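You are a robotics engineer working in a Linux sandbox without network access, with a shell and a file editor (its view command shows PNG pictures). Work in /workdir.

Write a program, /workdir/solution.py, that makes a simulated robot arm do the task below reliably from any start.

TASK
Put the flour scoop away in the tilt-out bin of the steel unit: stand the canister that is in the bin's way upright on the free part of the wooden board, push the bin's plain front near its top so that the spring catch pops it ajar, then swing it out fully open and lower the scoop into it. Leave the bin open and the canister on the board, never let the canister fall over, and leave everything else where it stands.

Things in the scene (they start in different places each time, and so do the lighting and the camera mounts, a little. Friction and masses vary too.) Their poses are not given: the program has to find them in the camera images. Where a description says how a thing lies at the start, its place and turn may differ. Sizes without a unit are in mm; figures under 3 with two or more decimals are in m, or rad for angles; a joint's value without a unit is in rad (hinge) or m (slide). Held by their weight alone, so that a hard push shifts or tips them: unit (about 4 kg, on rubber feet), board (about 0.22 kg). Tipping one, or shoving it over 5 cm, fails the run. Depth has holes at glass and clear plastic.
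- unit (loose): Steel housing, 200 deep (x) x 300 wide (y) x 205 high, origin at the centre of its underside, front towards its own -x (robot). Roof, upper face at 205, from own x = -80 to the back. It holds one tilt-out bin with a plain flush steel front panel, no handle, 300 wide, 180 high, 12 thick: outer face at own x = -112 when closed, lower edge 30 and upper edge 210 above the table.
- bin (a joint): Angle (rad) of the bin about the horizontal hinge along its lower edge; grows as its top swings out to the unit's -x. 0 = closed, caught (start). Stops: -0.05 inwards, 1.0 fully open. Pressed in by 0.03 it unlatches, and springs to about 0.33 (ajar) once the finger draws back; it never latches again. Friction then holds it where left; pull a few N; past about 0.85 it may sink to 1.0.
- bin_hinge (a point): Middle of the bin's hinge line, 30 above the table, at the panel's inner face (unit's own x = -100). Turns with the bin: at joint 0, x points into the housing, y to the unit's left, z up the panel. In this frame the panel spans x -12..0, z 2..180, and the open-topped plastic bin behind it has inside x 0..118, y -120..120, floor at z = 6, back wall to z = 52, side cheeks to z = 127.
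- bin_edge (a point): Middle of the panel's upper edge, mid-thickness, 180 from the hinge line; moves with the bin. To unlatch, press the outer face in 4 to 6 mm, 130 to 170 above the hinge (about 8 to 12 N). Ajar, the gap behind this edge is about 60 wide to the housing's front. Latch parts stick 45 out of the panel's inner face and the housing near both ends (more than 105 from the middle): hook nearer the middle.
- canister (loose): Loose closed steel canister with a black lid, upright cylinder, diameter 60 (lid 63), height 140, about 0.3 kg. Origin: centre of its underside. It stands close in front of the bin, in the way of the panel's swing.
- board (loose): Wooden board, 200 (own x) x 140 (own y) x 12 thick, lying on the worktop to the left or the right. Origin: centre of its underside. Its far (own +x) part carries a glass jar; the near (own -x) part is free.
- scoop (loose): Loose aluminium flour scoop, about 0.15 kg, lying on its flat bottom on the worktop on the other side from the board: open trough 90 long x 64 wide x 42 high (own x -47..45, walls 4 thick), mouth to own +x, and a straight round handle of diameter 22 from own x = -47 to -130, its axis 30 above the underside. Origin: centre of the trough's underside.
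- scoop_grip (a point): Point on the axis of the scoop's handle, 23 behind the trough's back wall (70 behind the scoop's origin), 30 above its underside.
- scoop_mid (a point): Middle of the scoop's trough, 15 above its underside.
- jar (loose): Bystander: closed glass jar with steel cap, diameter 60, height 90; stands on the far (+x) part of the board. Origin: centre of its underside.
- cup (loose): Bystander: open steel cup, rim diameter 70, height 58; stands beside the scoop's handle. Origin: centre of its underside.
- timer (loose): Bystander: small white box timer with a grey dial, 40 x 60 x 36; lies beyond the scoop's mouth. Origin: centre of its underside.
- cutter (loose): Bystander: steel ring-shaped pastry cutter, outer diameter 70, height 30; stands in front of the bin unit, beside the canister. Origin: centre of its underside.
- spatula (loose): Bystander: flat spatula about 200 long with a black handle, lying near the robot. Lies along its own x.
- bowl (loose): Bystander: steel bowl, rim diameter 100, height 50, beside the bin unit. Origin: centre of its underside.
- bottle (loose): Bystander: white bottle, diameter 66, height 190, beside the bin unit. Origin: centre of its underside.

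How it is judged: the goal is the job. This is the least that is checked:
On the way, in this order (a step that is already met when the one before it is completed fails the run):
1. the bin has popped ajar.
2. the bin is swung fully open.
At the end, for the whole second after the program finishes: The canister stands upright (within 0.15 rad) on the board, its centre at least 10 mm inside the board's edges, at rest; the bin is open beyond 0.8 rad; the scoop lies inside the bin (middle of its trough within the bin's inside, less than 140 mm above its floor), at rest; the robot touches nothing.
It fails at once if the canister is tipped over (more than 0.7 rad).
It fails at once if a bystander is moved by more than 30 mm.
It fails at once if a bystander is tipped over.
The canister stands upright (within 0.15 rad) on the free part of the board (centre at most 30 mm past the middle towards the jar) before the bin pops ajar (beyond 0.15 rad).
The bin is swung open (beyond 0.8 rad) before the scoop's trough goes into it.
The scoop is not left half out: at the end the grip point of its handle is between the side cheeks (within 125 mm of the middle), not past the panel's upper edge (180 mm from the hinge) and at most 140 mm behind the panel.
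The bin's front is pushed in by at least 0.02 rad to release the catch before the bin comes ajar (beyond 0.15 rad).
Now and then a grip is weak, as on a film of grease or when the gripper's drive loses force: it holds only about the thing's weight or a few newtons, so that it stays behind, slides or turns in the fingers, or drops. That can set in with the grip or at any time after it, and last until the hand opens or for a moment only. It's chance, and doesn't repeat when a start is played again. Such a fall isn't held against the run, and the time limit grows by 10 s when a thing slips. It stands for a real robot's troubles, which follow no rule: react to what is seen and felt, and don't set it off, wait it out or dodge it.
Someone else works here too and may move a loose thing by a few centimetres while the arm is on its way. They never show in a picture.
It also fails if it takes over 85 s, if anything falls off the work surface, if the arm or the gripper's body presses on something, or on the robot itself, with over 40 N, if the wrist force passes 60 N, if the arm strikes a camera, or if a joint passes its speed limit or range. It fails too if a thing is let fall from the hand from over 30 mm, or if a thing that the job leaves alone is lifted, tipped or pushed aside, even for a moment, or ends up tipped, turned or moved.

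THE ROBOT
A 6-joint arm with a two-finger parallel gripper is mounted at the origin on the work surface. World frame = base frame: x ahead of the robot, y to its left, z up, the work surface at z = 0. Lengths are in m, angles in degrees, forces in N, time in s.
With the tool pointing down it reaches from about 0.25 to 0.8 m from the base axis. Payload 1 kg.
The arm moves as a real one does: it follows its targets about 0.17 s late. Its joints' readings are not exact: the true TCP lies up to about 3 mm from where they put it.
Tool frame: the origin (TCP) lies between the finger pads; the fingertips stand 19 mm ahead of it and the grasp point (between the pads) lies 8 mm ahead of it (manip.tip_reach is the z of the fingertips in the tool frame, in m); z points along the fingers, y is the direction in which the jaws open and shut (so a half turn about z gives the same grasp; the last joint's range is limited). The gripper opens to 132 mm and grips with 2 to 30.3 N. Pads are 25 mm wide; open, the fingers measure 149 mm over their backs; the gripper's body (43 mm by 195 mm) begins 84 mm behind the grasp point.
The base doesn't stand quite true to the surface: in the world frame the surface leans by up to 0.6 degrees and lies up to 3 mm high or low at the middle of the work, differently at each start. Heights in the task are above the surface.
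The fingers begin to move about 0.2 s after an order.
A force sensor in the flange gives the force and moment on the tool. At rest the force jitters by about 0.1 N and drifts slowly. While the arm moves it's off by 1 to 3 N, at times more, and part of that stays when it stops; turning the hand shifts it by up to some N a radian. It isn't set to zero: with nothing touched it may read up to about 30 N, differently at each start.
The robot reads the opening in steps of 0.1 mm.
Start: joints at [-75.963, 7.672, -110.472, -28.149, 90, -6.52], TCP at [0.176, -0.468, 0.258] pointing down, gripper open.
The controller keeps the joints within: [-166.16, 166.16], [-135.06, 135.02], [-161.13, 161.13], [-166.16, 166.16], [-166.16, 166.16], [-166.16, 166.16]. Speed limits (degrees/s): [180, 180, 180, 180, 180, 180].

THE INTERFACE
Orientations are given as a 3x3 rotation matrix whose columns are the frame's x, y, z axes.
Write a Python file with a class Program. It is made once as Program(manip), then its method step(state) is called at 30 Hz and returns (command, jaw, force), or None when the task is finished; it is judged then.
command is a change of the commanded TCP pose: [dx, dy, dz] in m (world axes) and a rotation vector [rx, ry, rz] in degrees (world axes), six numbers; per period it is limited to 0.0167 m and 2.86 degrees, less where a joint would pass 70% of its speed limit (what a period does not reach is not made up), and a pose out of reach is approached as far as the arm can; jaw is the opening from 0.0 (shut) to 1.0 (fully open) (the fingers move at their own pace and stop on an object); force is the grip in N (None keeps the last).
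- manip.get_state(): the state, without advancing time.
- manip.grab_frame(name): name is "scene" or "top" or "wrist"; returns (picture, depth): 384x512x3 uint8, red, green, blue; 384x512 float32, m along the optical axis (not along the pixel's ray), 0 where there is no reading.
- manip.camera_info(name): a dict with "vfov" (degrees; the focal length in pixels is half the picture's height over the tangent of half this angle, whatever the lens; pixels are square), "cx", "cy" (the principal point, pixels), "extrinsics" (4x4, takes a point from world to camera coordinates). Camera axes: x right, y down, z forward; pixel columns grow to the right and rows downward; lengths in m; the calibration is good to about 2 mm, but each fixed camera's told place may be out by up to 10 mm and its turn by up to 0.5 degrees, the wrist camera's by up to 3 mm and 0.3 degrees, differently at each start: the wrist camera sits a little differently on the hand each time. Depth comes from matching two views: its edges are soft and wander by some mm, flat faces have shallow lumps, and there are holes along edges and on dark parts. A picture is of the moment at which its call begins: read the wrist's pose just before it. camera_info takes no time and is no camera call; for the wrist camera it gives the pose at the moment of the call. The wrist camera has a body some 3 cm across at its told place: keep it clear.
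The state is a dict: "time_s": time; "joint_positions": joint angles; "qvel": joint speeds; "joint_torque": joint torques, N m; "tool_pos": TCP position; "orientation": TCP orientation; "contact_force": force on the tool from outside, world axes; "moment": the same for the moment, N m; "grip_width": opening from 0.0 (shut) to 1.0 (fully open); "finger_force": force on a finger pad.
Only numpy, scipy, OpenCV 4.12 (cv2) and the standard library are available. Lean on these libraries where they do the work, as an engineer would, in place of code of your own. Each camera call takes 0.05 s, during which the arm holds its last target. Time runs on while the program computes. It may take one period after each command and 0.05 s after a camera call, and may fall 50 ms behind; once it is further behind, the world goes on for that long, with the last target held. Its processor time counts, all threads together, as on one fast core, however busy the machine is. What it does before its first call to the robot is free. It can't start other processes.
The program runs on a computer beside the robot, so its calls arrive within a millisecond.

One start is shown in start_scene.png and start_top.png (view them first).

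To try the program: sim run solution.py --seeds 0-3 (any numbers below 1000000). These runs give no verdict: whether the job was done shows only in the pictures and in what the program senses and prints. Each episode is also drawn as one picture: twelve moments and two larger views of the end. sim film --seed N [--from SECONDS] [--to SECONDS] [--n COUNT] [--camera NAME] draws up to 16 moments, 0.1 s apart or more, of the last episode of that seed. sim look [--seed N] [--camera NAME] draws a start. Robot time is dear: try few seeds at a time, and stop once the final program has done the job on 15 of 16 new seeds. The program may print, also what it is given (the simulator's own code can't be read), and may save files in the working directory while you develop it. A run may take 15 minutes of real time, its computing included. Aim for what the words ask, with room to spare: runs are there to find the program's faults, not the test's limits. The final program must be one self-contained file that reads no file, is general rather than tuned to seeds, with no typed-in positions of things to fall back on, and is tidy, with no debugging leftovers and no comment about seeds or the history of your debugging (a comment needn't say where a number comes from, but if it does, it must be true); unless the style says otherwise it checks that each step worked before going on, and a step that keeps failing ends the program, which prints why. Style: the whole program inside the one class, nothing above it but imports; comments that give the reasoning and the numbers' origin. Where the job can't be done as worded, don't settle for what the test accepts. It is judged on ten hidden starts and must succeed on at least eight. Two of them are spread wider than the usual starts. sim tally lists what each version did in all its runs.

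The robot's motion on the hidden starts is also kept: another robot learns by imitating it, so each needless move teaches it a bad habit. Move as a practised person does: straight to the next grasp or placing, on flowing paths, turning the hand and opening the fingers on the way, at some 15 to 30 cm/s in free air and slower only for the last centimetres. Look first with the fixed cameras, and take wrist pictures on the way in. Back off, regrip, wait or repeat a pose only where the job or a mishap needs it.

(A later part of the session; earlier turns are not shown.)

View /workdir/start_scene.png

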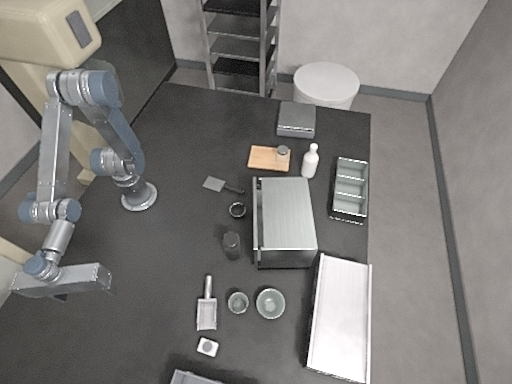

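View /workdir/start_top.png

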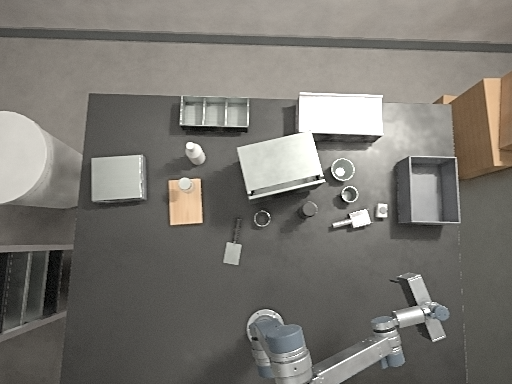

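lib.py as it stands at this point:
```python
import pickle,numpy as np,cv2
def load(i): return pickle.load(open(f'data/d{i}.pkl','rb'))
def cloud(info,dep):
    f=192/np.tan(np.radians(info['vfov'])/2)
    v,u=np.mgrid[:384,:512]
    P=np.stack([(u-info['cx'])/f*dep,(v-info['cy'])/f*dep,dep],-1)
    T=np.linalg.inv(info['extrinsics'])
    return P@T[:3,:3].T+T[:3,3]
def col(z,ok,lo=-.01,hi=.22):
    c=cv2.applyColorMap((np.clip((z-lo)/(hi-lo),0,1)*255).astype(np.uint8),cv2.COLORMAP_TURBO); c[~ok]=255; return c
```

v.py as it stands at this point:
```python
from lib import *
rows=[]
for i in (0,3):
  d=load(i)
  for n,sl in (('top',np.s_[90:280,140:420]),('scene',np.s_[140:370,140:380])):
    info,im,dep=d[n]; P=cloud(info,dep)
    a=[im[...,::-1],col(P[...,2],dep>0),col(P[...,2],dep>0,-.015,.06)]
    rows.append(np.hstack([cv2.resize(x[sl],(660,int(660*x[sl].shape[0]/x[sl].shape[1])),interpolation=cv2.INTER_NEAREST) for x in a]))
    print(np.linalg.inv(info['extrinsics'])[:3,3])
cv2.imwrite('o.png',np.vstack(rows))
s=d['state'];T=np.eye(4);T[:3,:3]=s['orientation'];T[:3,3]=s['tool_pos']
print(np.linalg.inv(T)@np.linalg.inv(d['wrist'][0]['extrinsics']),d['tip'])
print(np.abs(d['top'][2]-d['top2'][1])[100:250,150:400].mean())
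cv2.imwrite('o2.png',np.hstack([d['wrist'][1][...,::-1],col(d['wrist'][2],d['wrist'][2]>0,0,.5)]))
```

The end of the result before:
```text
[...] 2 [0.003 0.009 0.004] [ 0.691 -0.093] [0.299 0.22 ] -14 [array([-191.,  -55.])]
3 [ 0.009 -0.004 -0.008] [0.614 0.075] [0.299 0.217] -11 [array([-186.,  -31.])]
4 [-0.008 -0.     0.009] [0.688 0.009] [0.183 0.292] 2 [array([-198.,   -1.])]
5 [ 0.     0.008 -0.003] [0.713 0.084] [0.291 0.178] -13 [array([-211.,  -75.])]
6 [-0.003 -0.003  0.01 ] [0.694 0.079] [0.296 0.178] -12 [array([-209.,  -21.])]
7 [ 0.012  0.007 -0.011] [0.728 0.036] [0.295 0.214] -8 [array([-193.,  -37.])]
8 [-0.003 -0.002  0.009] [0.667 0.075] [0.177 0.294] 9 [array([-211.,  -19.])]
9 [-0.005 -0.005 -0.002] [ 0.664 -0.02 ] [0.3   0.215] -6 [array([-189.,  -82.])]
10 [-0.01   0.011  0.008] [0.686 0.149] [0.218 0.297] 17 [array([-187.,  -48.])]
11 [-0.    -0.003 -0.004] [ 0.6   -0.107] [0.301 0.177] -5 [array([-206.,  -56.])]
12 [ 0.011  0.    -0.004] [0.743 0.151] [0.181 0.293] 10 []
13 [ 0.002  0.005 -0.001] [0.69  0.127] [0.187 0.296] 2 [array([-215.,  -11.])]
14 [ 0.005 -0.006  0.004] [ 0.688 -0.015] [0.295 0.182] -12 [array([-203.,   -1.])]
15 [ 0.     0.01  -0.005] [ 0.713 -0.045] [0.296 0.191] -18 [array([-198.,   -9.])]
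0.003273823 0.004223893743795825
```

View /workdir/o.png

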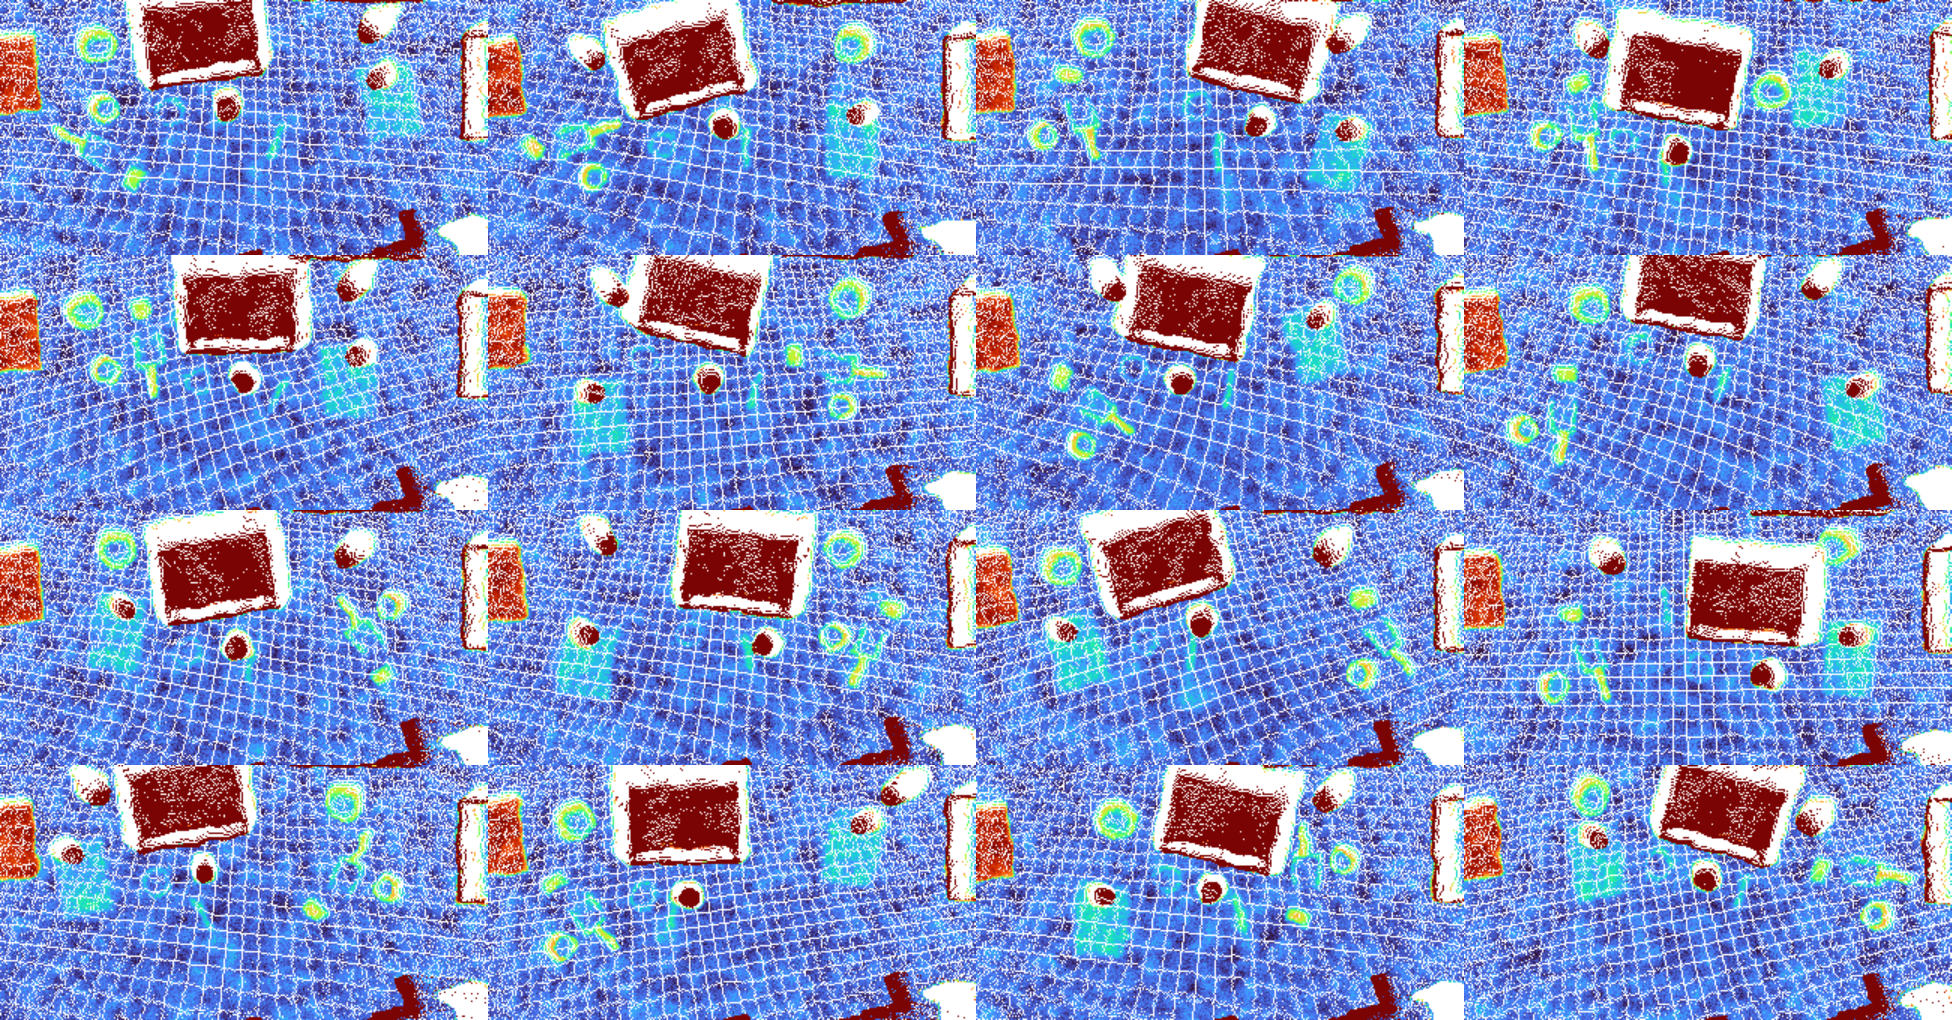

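```bash
cd /workdir; cat > ex1.py <<'E'
import numpy as np, pickle
from scipy.spatial.transform import Rotation as Ro
def RR(yaw,pitch=0,roll=0): return (Ro.from_euler('ZYX',[yaw,-pitch,roll],degrees=True)).as_matrix()@np.diag([1,-1,-1.])
class Program:
    def __init__(s,m): s.m=m; s.g=s.run(); s.log=[]; s.fr=[]; s.jaw=1.
    def step(s,st):
        s.st=st; s.log.append((st,getattr(s,'p',None),getattr(s,'R',None)))
        try: c=next(s.g)
        except StopIteration:
            pickle.dump((s.log,s.fr),open('/workdir/data/ex1.pkl','wb')); return None
        return c,s.jaw,20
    def go(s,p,R,T,cams=('wrist',)):
        p0,R0=s.p.copy(),s.R.copy(); rv=Ro.from_matrix(R@R0.T).as_rotvec(); n=int(T*30); u0=0
        for i in range(1,n+9):
            t=min(1,i/n); u=t*t*(3-2*t); s.p=p0+(np.array(p)-p0)*u; s.R=Ro.from_rotvec(rv*u).as_matrix()@R0
            yield np.r_[(np.array(p)-p0)*(u-u0),np.degrees(rv)*(u-u0)]; u0=u
        for c in cams: s.fr.append((c,s.m.get_state(),s.m.camera_info(c))+tuple(s.m.grab_frame(c)))
        print(s.st['time_s'],s.st['tool_pos']-s.p,s.st['joint_positions'].round(1),s.st['contact_force'].round(1))
    def run(s):
        s.p=s.st['tool_pos'].copy(); s.R=s.st['orientation'].copy()
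        yield from s.go([.5,-.33,.2],RR(10),1.6)
        yield from s.go([.5,-.08,.25],RR(7),1.2)
        yield from s.go([.54,.045,.2],RR(7),1.,('wrist','scene','top'))
        s.jaw=0
        yield from s.go([.52,.045,.2],RR(7,25),1.,('wrist','scene'))
        s.jaw=.4
        yield from s.go([.47,.4,.2],RR(-40,0,15),2)
        yield from s.go([.47,.44,.15],RR(-115,25),2,('wrist','scene'))
E
sim run ex1.py --seeds 0; ls pics
cat > v.py <<'E'
from lib import *
log,fr=pickle.load(open('data/ex1.pkl','rb'))
r=[]
for c,st,info,im,dep in fr:
    if c=='wrist': r.append(np.hstack([im[...,::-1],col(cloud(info,dep)[...,2],dep>0)]))
cv2.imwrite('o.png',np.vstack([np.hstack(r[i:i+2]) for i in (0,2,4)]))
cv2.imwrite('o2.png',np.hstack([cv2.resize(f[3][:300,50:380,::-1],None,fx=2,fy=2,interpolation=cv2.INTER_CUBIC) for f in fr if f[0]=='scene']))
E
python3 v.py
```

View /workdir/o.png

View /workdir/o2.png

```text
seed 0: ran (12.2 s)
  peaks (forces smoothed over 0.04 s; joint_speed as a share of its limit): {'wrist_N': 0.76, 'joint_speed': 0.37}
  printed:
    1.8667 [-0.00100341 -0.00062858  0.00138991] [-39.   26.2 -96.4 -32.8  90.1 -48.8] [ -3.3   3.1 -11.7]
    3.3833 [ 0.0004176  -0.00116321  0.00070491] [ -15.7    9.2 -110.1  -29.4   90.1  -22.7] [ -3.7   2.8 -12. ]
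    4.7 [-0.00047483 -0.00113372  0.00092913] [  -1.4   18.6 -108.   -36.7   90.    -8.4] [ -4.2   3.3 -11.4]
    6.1167 [0.0012791  0.00138127 0.00230372] [  -2.7   18.8 -128.8  -82.5   94.1   -9. ] [ -2.3   4.1 -14.7]
    8.4833 [ 0.00033752 -0.00223705  0.0003466 ] [  33.7   27.2 -104.8  -56.5   94.    74.2] [  0.7   6.2 -10.6]
    10.8 [-6.70582821e-04  7.57176445e-05  9.16410203e-04] [ 41.1  46.5 -63.    3.7  80.  158. ] [  7.3   3.3 -13.3]
seed 0 drawn, picture: /workdir/pics/film_18_0.png
1 run
film_18_0.png
```

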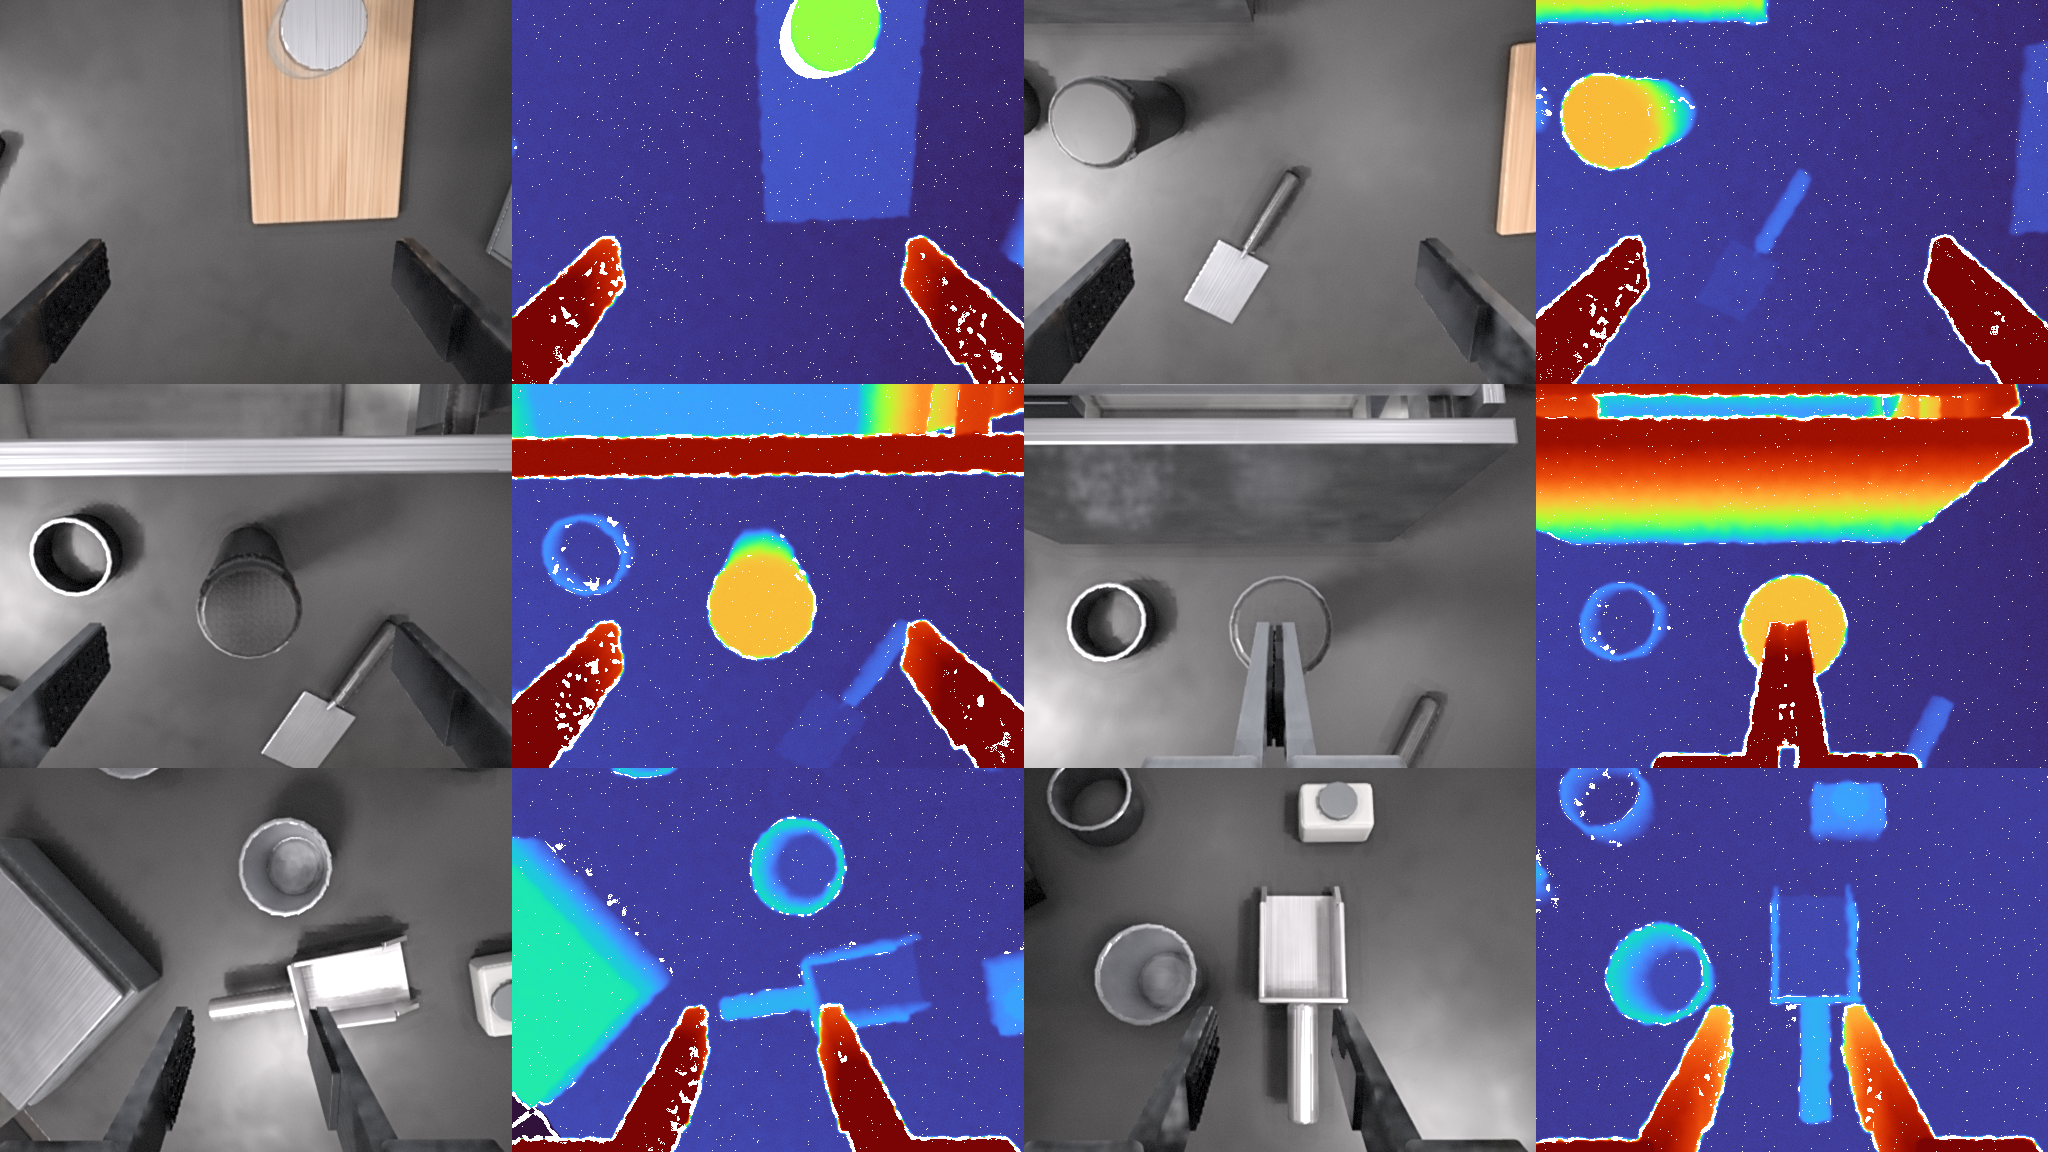

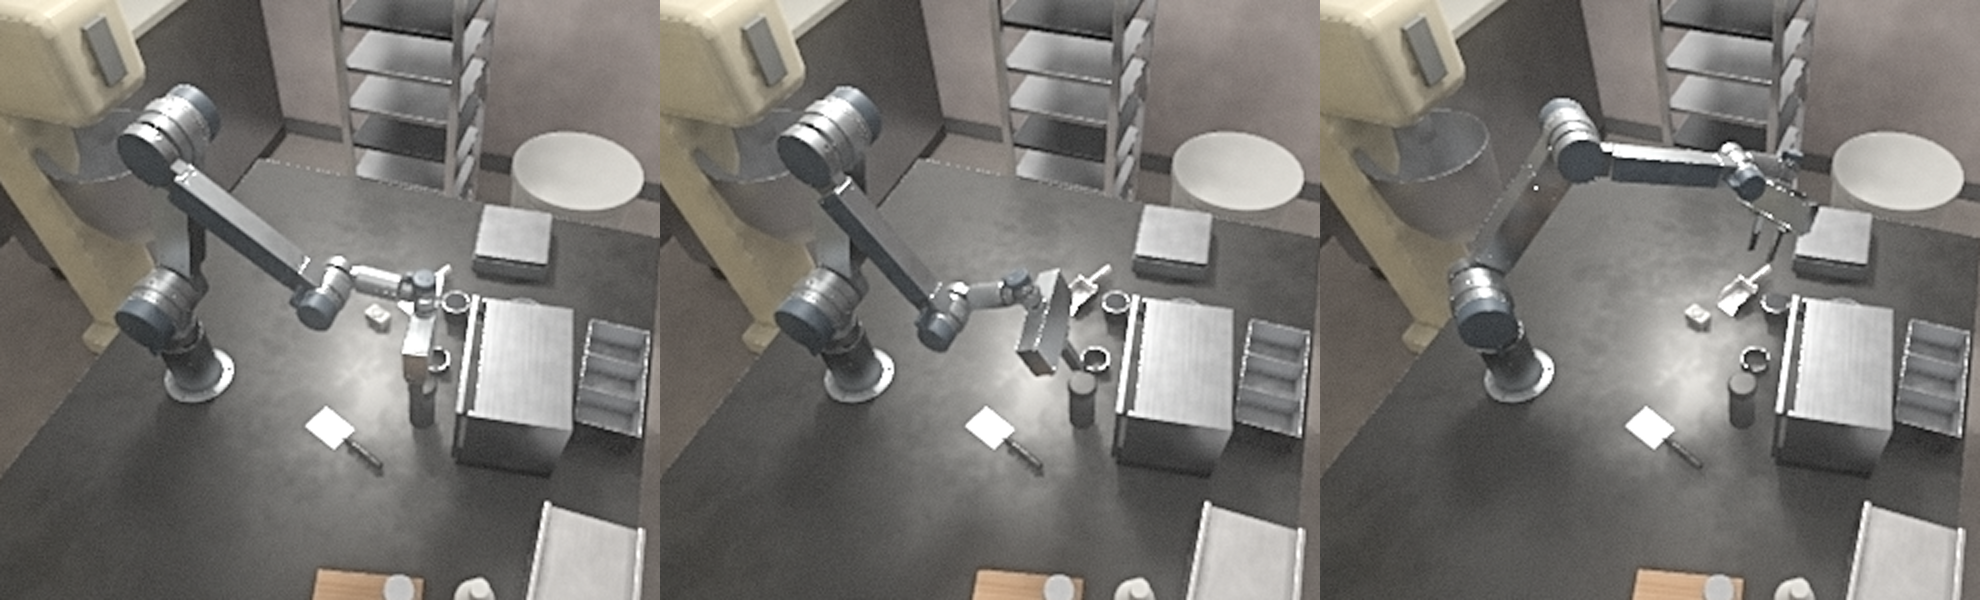

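```bash
cd /workdir; cat > k.py <<'E'
from lib import *
from scipy.optimize import least_squares
from scipy.spatial.transform import Rotation as Ro
log,fr=pickle.load(open('data/ex1.pkl','rb'))
Q=np.radians([l[0]['joint_positions'] for l in log]);P=np.array([l[0]['tool_pos'] for l in log]);R=np.array([l[0]['orientation'] for l in log])
def fk(q,a):
    R1=Ro.from_euler('z',q[0]).as_matrix()
    t2=q[1];t3=q[1]-q[2];t4=t3+q[3]
    d=lambda t:np.array([np.sin(t),0,np.cos(t)])
    return R1,d(t2),d(t3),d(t4)
A=[];b=[]
for q,p,r in zip(Q,P,R):
    R1,u,v,w=fk(q,0); A.append(np.c_[[0,0,1],R1@u,R1@v,R1@w,R1[:,1],r[:,2]]);b.append(p)
    
x,res,*_=np.linalg.lstsq(np.vstack(A),np.concatenate(b),rcond=None);print(x,np.abs(np.vstack(A)@x-np.concatenate(b)).max())
for i in (0,170,240,-1):
    R1,u,v,w=fk(Q[i],0); print(np.degrees(Q[i]).round(1),(R[i][:,2]@R1@w).round(4),np.degrees(np.arccos(R[i][:,2]@R1[:,1])), np.degrees(np.arctan2(R[i][:,1]@R1@w,R[i][:,0]@R1@w)))
# hand geometry
ims=[]
for c,st,info,im,dep in fr:
    if c!='wrist':continue
    X=(cloud(info,dep)[dep>0]-st['tool_pos'])@st['orientation']; X=X[(X[:,2]<.03)&(X[:,0]<.035)&(abs(X[:,1])<.11)]
    I=np.full((300,900,3),255,np.uint8)
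    for v in range(-110,111,10): cv2.line(I,(330+3*v,0),(330+3*v,300),(220,220,220)); 
    for v in range(-30,31,10): cv2.line(I,(780+3*v,0),(780+3*v,300),(220,220,220)); 
    for v in range(-70,31,10): cv2.line(I,(0,210+3*v),(900,210+3*v),(220,220,220) if v else (0,0,255)); 
    r=np.clip(210+X[:,2]*3000,0,299).astype(int); I[r,np.clip(330+X[:,1]*3000,0,899).astype(int)]=0; I[r,np.clip(780+X[:,0]*3000,0,899).astype(int)]=0; ims.append(I)
cv2.imwrite('o.png',np.vstack([np.hstack(ims[i:i+2]) for i in (0,2,4)]))
# lag
t=np.array([l[0]['time_s'] for l in log]);C=np.array([l[1] if l[1] is not None else P[0] for l in log]);F=np.array([l[0]['contact_force'] for l in log])
for i in range(0,62,3):print(round(t[i],2),(C[i]*1000).round(1),(P[i]*1000).round(1),F[i].round(1))
print([round(l[0]['grip_width'],2) for l in log[140:180]])
E
python3 k.py
```

View /workdir/o.png

View /workdir/pics/film_18_0.png

```text
[0.25078 0.36287 0.33133 0.15616 0.05676 0.1966 ] 1.3322676295501878e-15
[ -76.     7.7 -110.5  -28.1   90.    -6.5] 0.0 89.99967460120047 6.522144395066942
[  -2.5   18.5 -128.1  -80.5   93.8   -8.9] 0.0 86.15377309731288 8.88662848330365
[  33.5   27.1 -105.1  -56.6   93.9   73.8] -0.0 86.10001353963122 -73.80692722373671
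[ 41.1  46.5 -63.    3.7  80.  158. ] 0.0 99.96841262632196 -157.9685592339995
0.0 [ 175.4 -467.6  256.6] [ 175.4 -467.6  256.6] [  3.9   6.8 -11.4]
0.1 [ 179.1 -466.1  256. ] [ 175.4 -467.6  256.6] [  3.9   6.6 -11.3]
0.2 [ 189.4 -461.7  254.2] [ 176.5 -467.2  256.6] [  1.7   7.4 -12.1]
0.3 [ 205.4 -454.9  251.4] [ 183.7 -465.4  257.3] [  1.5   6.3 -10.6]
0.4 [ 226.1 -446.1  247.8] [ 196.9 -459.9  256.4] [  1.2   6.6 -10.3]
0.5 [ 250.7 -435.7  243.5] [ 215.  -452.2  253.7] [  1.9   6.6 -10.9]
0.6 [ 278.1 -424.1  238.7] [ 237.1 -443.   249.9] [  0.    6.1 -11.3]
0.7 [ 307.4 -411.7  233.6] [ 262.2 -431.4  244.3] [ -0.8   6.4 -11.3]
0.8 [ 337.7 -398.8  228.3] [ 289.3 -418.2  237.4] [ -1.1   7.2 -12.9]
0.9 [ 368. -386.  223.] [ 318.7 -406.   232.4] [ -1.6   5.3 -12. ]
1.0 [ 397.3 -373.5  217.9] [ 348.6 -393.5  227.4] [ -1.2   6.3 -12.9]
1.1 [ 424.7 -361.9  213.1] [ 378.2 -380.9  222.3] [ -1.7   5.6 -12.3]
1.2 [ 449.3 -351.5  208.8] [ 406.4 -368.8  217.3] [ -0.6   6.7 -12.5]
1.3 [ 470.  -342.7  205.2] [ 432.5 -357.7  212.8] [ -4.8   4.4 -12. ]
1.4 [ 486.1 -335.9  202.4] [ 455.5 -348.1  209. ] [ -3.    6.6 -12.5]
1.5 [ 496.4 -331.5  200.6] [ 474.6 -340.3  206.1] [ -2.8   5.5 -11.7]
1.6 [ 500. -330.  200.] [ 488.2 -334.3  203.6] [ -3.1   5.  -11.9]
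1.7 [ 500. -330.  200.] [ 495.8 -331.1  202.1] [ -3.8   3.  -11.9]
1.8 [ 500. -330.  200.] [ 498.5 -330.5  201.5] [ -3.5   3.1 -12. ]
1.95 [ 500.  -329.4  200.1] [ 499.3 -330.8  201.3] [ -2.9   3.4 -11.9]
2.05 [ 500.  -321.4  201.7] [ 499.7 -330.5  201.3] [ -3.1   2.9 -12.3]
[1.0, 1.0, 1.0, 1.0, 1.0, 0.98, 0.94, 0.89, 0.83, 0.77, 0.71, 0.65, 0.59, 0.53, 0.47, 0.41, 0.35, 0.28, 0.22, 0.16, 0.1, 0.05, 0.03, 0.01, 0.01, 0.0, 0.0, 0.0, 0.0, 0.0, 0.0, 0.0, 0.0, 0.0, 0.0, 0.0, 0.0, 0.0, 0.0, 0.0]
```

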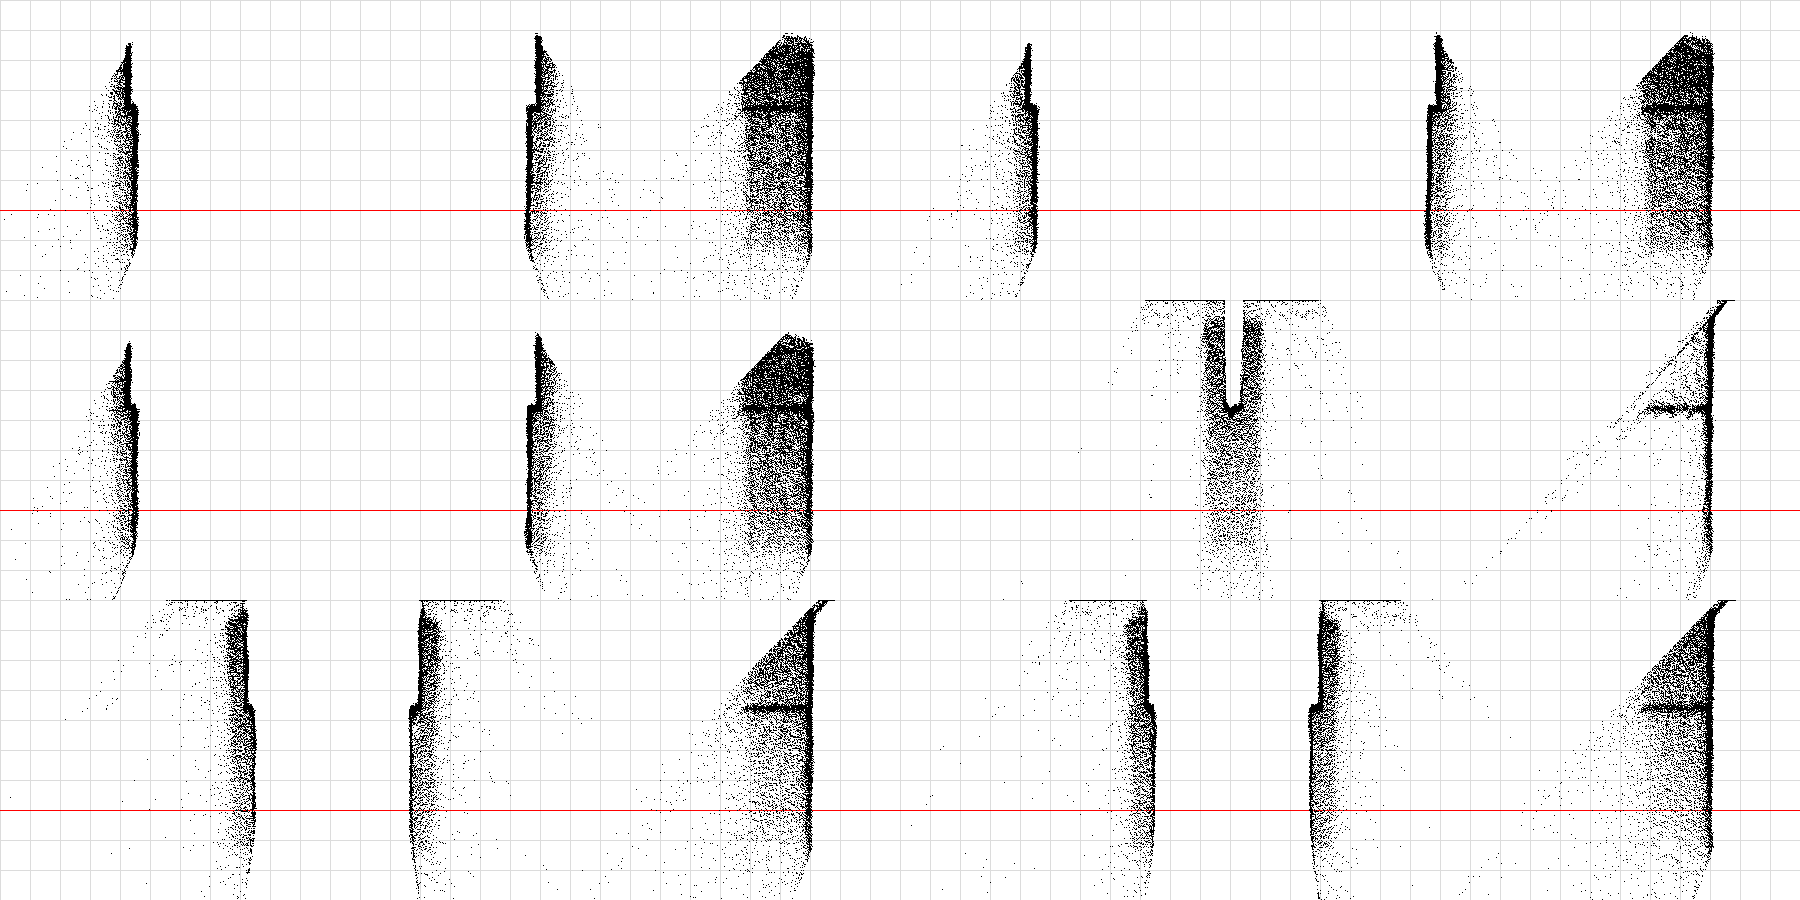

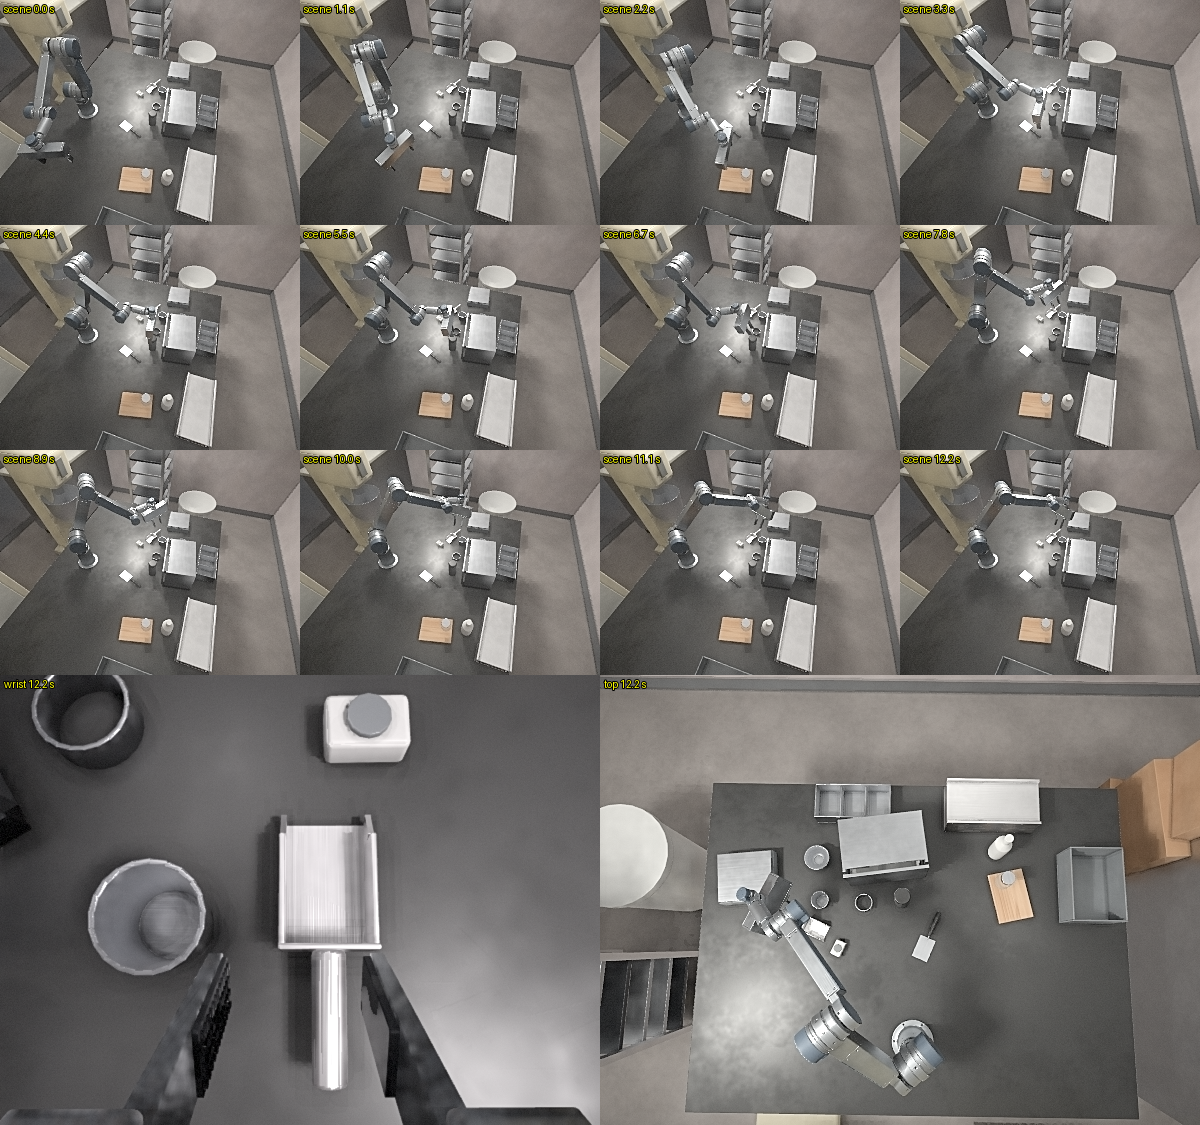

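```bash
cd /workdir; cat > k2.py <<'E'
from lib import *
log,fr=pickle.load(open('data/ex1.pkl','rb'))
W=[f for f in fr if f[0]=='wrist']
for k in (1,2):
    c,st,info,im,dep=W[k];P=cloud(info,dep)[dep>0]
    fl=np.median(P[abs(P[:,2])<.012,2]); L=P[(abs(P[:,2]-.14)<.012)&(np.hypot(P[:,0]-.54,P[:,1]-.06)<.06)]
    zt=np.median(L[:,2]);L=L[abs(L[:,2]-zt)<.002]; (cx,cy),r=cv2.minEnclosingCircle(L[:,:2].astype(np.float32)*1000);print(fl,zt,cx,cy,r)
    rr=np.hypot(P[:,0]*1000-cx,P[:,1]*1000-cy)
    print([(z,round(float(np.median(rr[(rr<36)&(abs((zt-P[:,2])*1000-z)<1)])),1)) for z in range(4,40,2)])
c,st,info,im,dep=W[1];cv2.imwrite('o.png',np.hstack([cv2.resize(im[50:190,20:200,::-1],None,fx=5,fy=5,interpolation=cv2.INTER_CUBIC),cv2.resize(W[4][3][140:280,220:440,::-1],None,fx=5,fy=5,interpolation=cv2.INTER_CUBIC)]))
M=np.array([l[0]['moment'] for l in log]);print(M[::12].round(2))
E
python3 k2.py 2>/dev/null
```

View /workdir/o.png

```text
0.0018931225458556078 0.1429817668902656 538.0609741210938 43.434391021728516 29.29083251953125
[(4, 29.0), (6, 29.5), (8, 29.8), (10, 29.8), (12, 29.9), (14, 29.9), (16, 29.9), (18, 29.6), (20, 29.5), (22, 29.3), (24, 28.7), (26, 29.0), (28, 28.2), (30, 28.6), (32, 28.0), (34, 28.1), (36, 28.3), (38, 28.1)]
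0.002878039778984709 0.14190436507718662 538.5822143554688 44.4935302734375 29.46485137939453
[(4, 29.1), (6, 29.4), (8, 29.7), (10, 29.7), (12, 29.8), (14, 29.7), (16, 29.6), (18, 29.5), (20, 29.4), (22, 29.3), (24, 29.1), (26, 29.0), (28, 28.9), (30, 28.7), (32, 28.7), (34, 28.6), (36, 28.5), (38, 28.4)]
[[ 0.23 -0.03  0.06]
 [ 0.2   0.04  0.07]
 [ 0.18  0.12  0.05]
 [ 0.08  0.14  0.04]
 [ 0.02  0.1   0.02]
 [-0.02  0.14  0.02]
 [-0.03  0.12  0.03]
 [-0.02  0.14  0.03]
 [ 0.03  0.15  0.02]
 [-0.03  0.16  0.04]
 [-0.03  0.15  0.06]
 [ 0.01  0.14  0.02]
 [-0.    0.13  0.05]
 [-0.03  0.3   0.05]
 [-0.06  0.51  0.08]
 [-0.07  0.52  0.09]
 [-0.1   0.52  0.08]
 [-0.1   0.47  0.08]
 [ 0.    0.36  0.12]
 [-0.01  0.29  0.11]
 [-0.05  0.24  0.08]
 [-0.05  0.22  0.08]
 [ 0.1   0.2   0.08]
 [ 0.3   0.1   0.1 ]
 [ 0.51 -0.05  0.1 ]
 [ 0.59 -0.27  0.13]
 [ 0.57 -0.29  0.16]]
```

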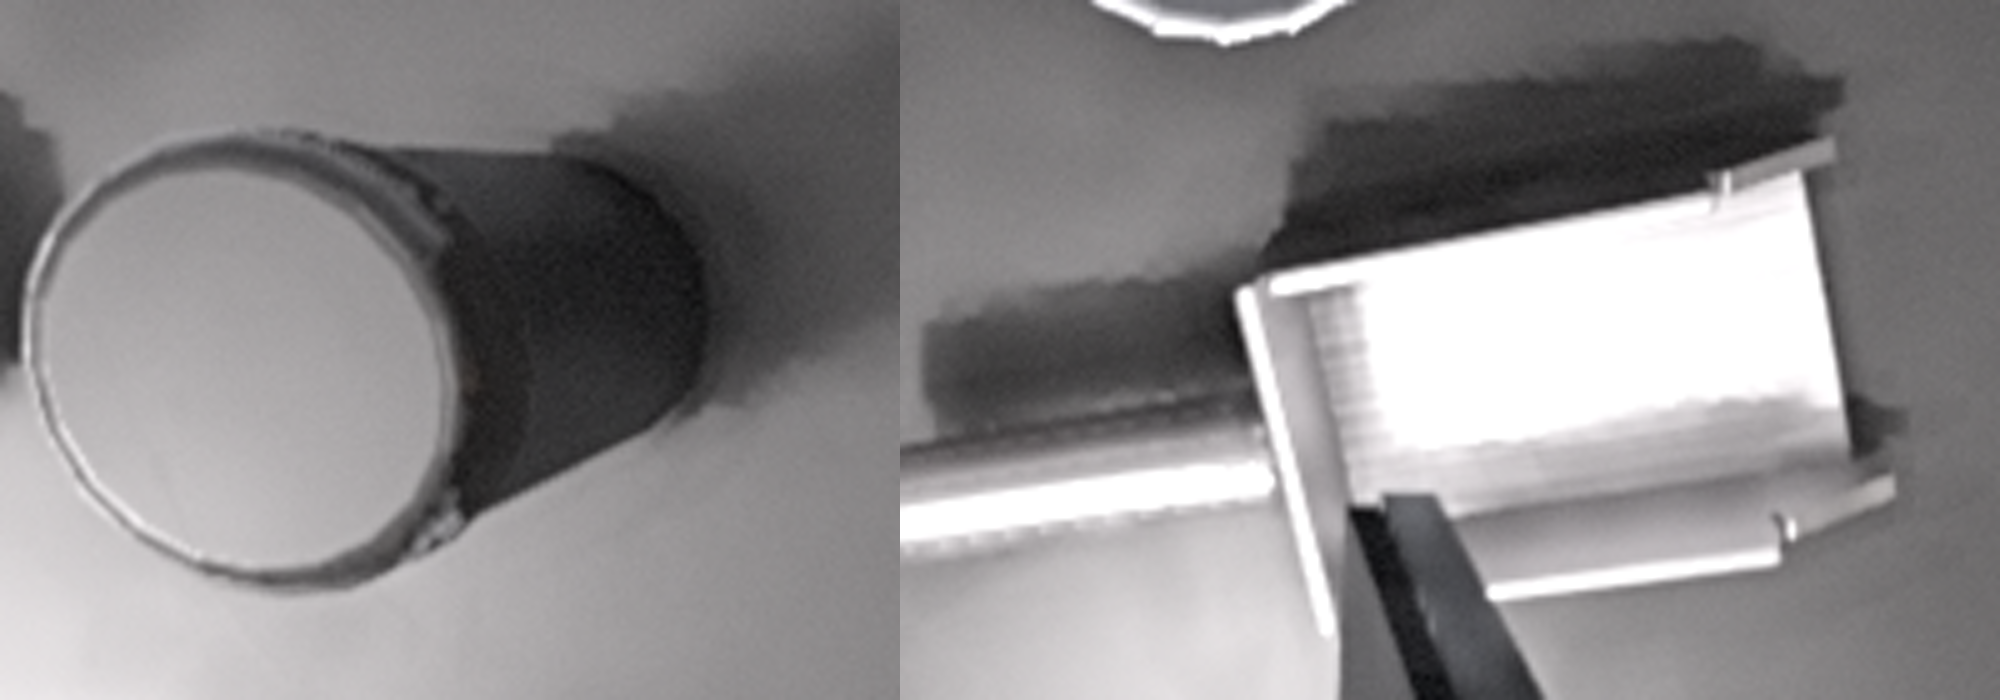

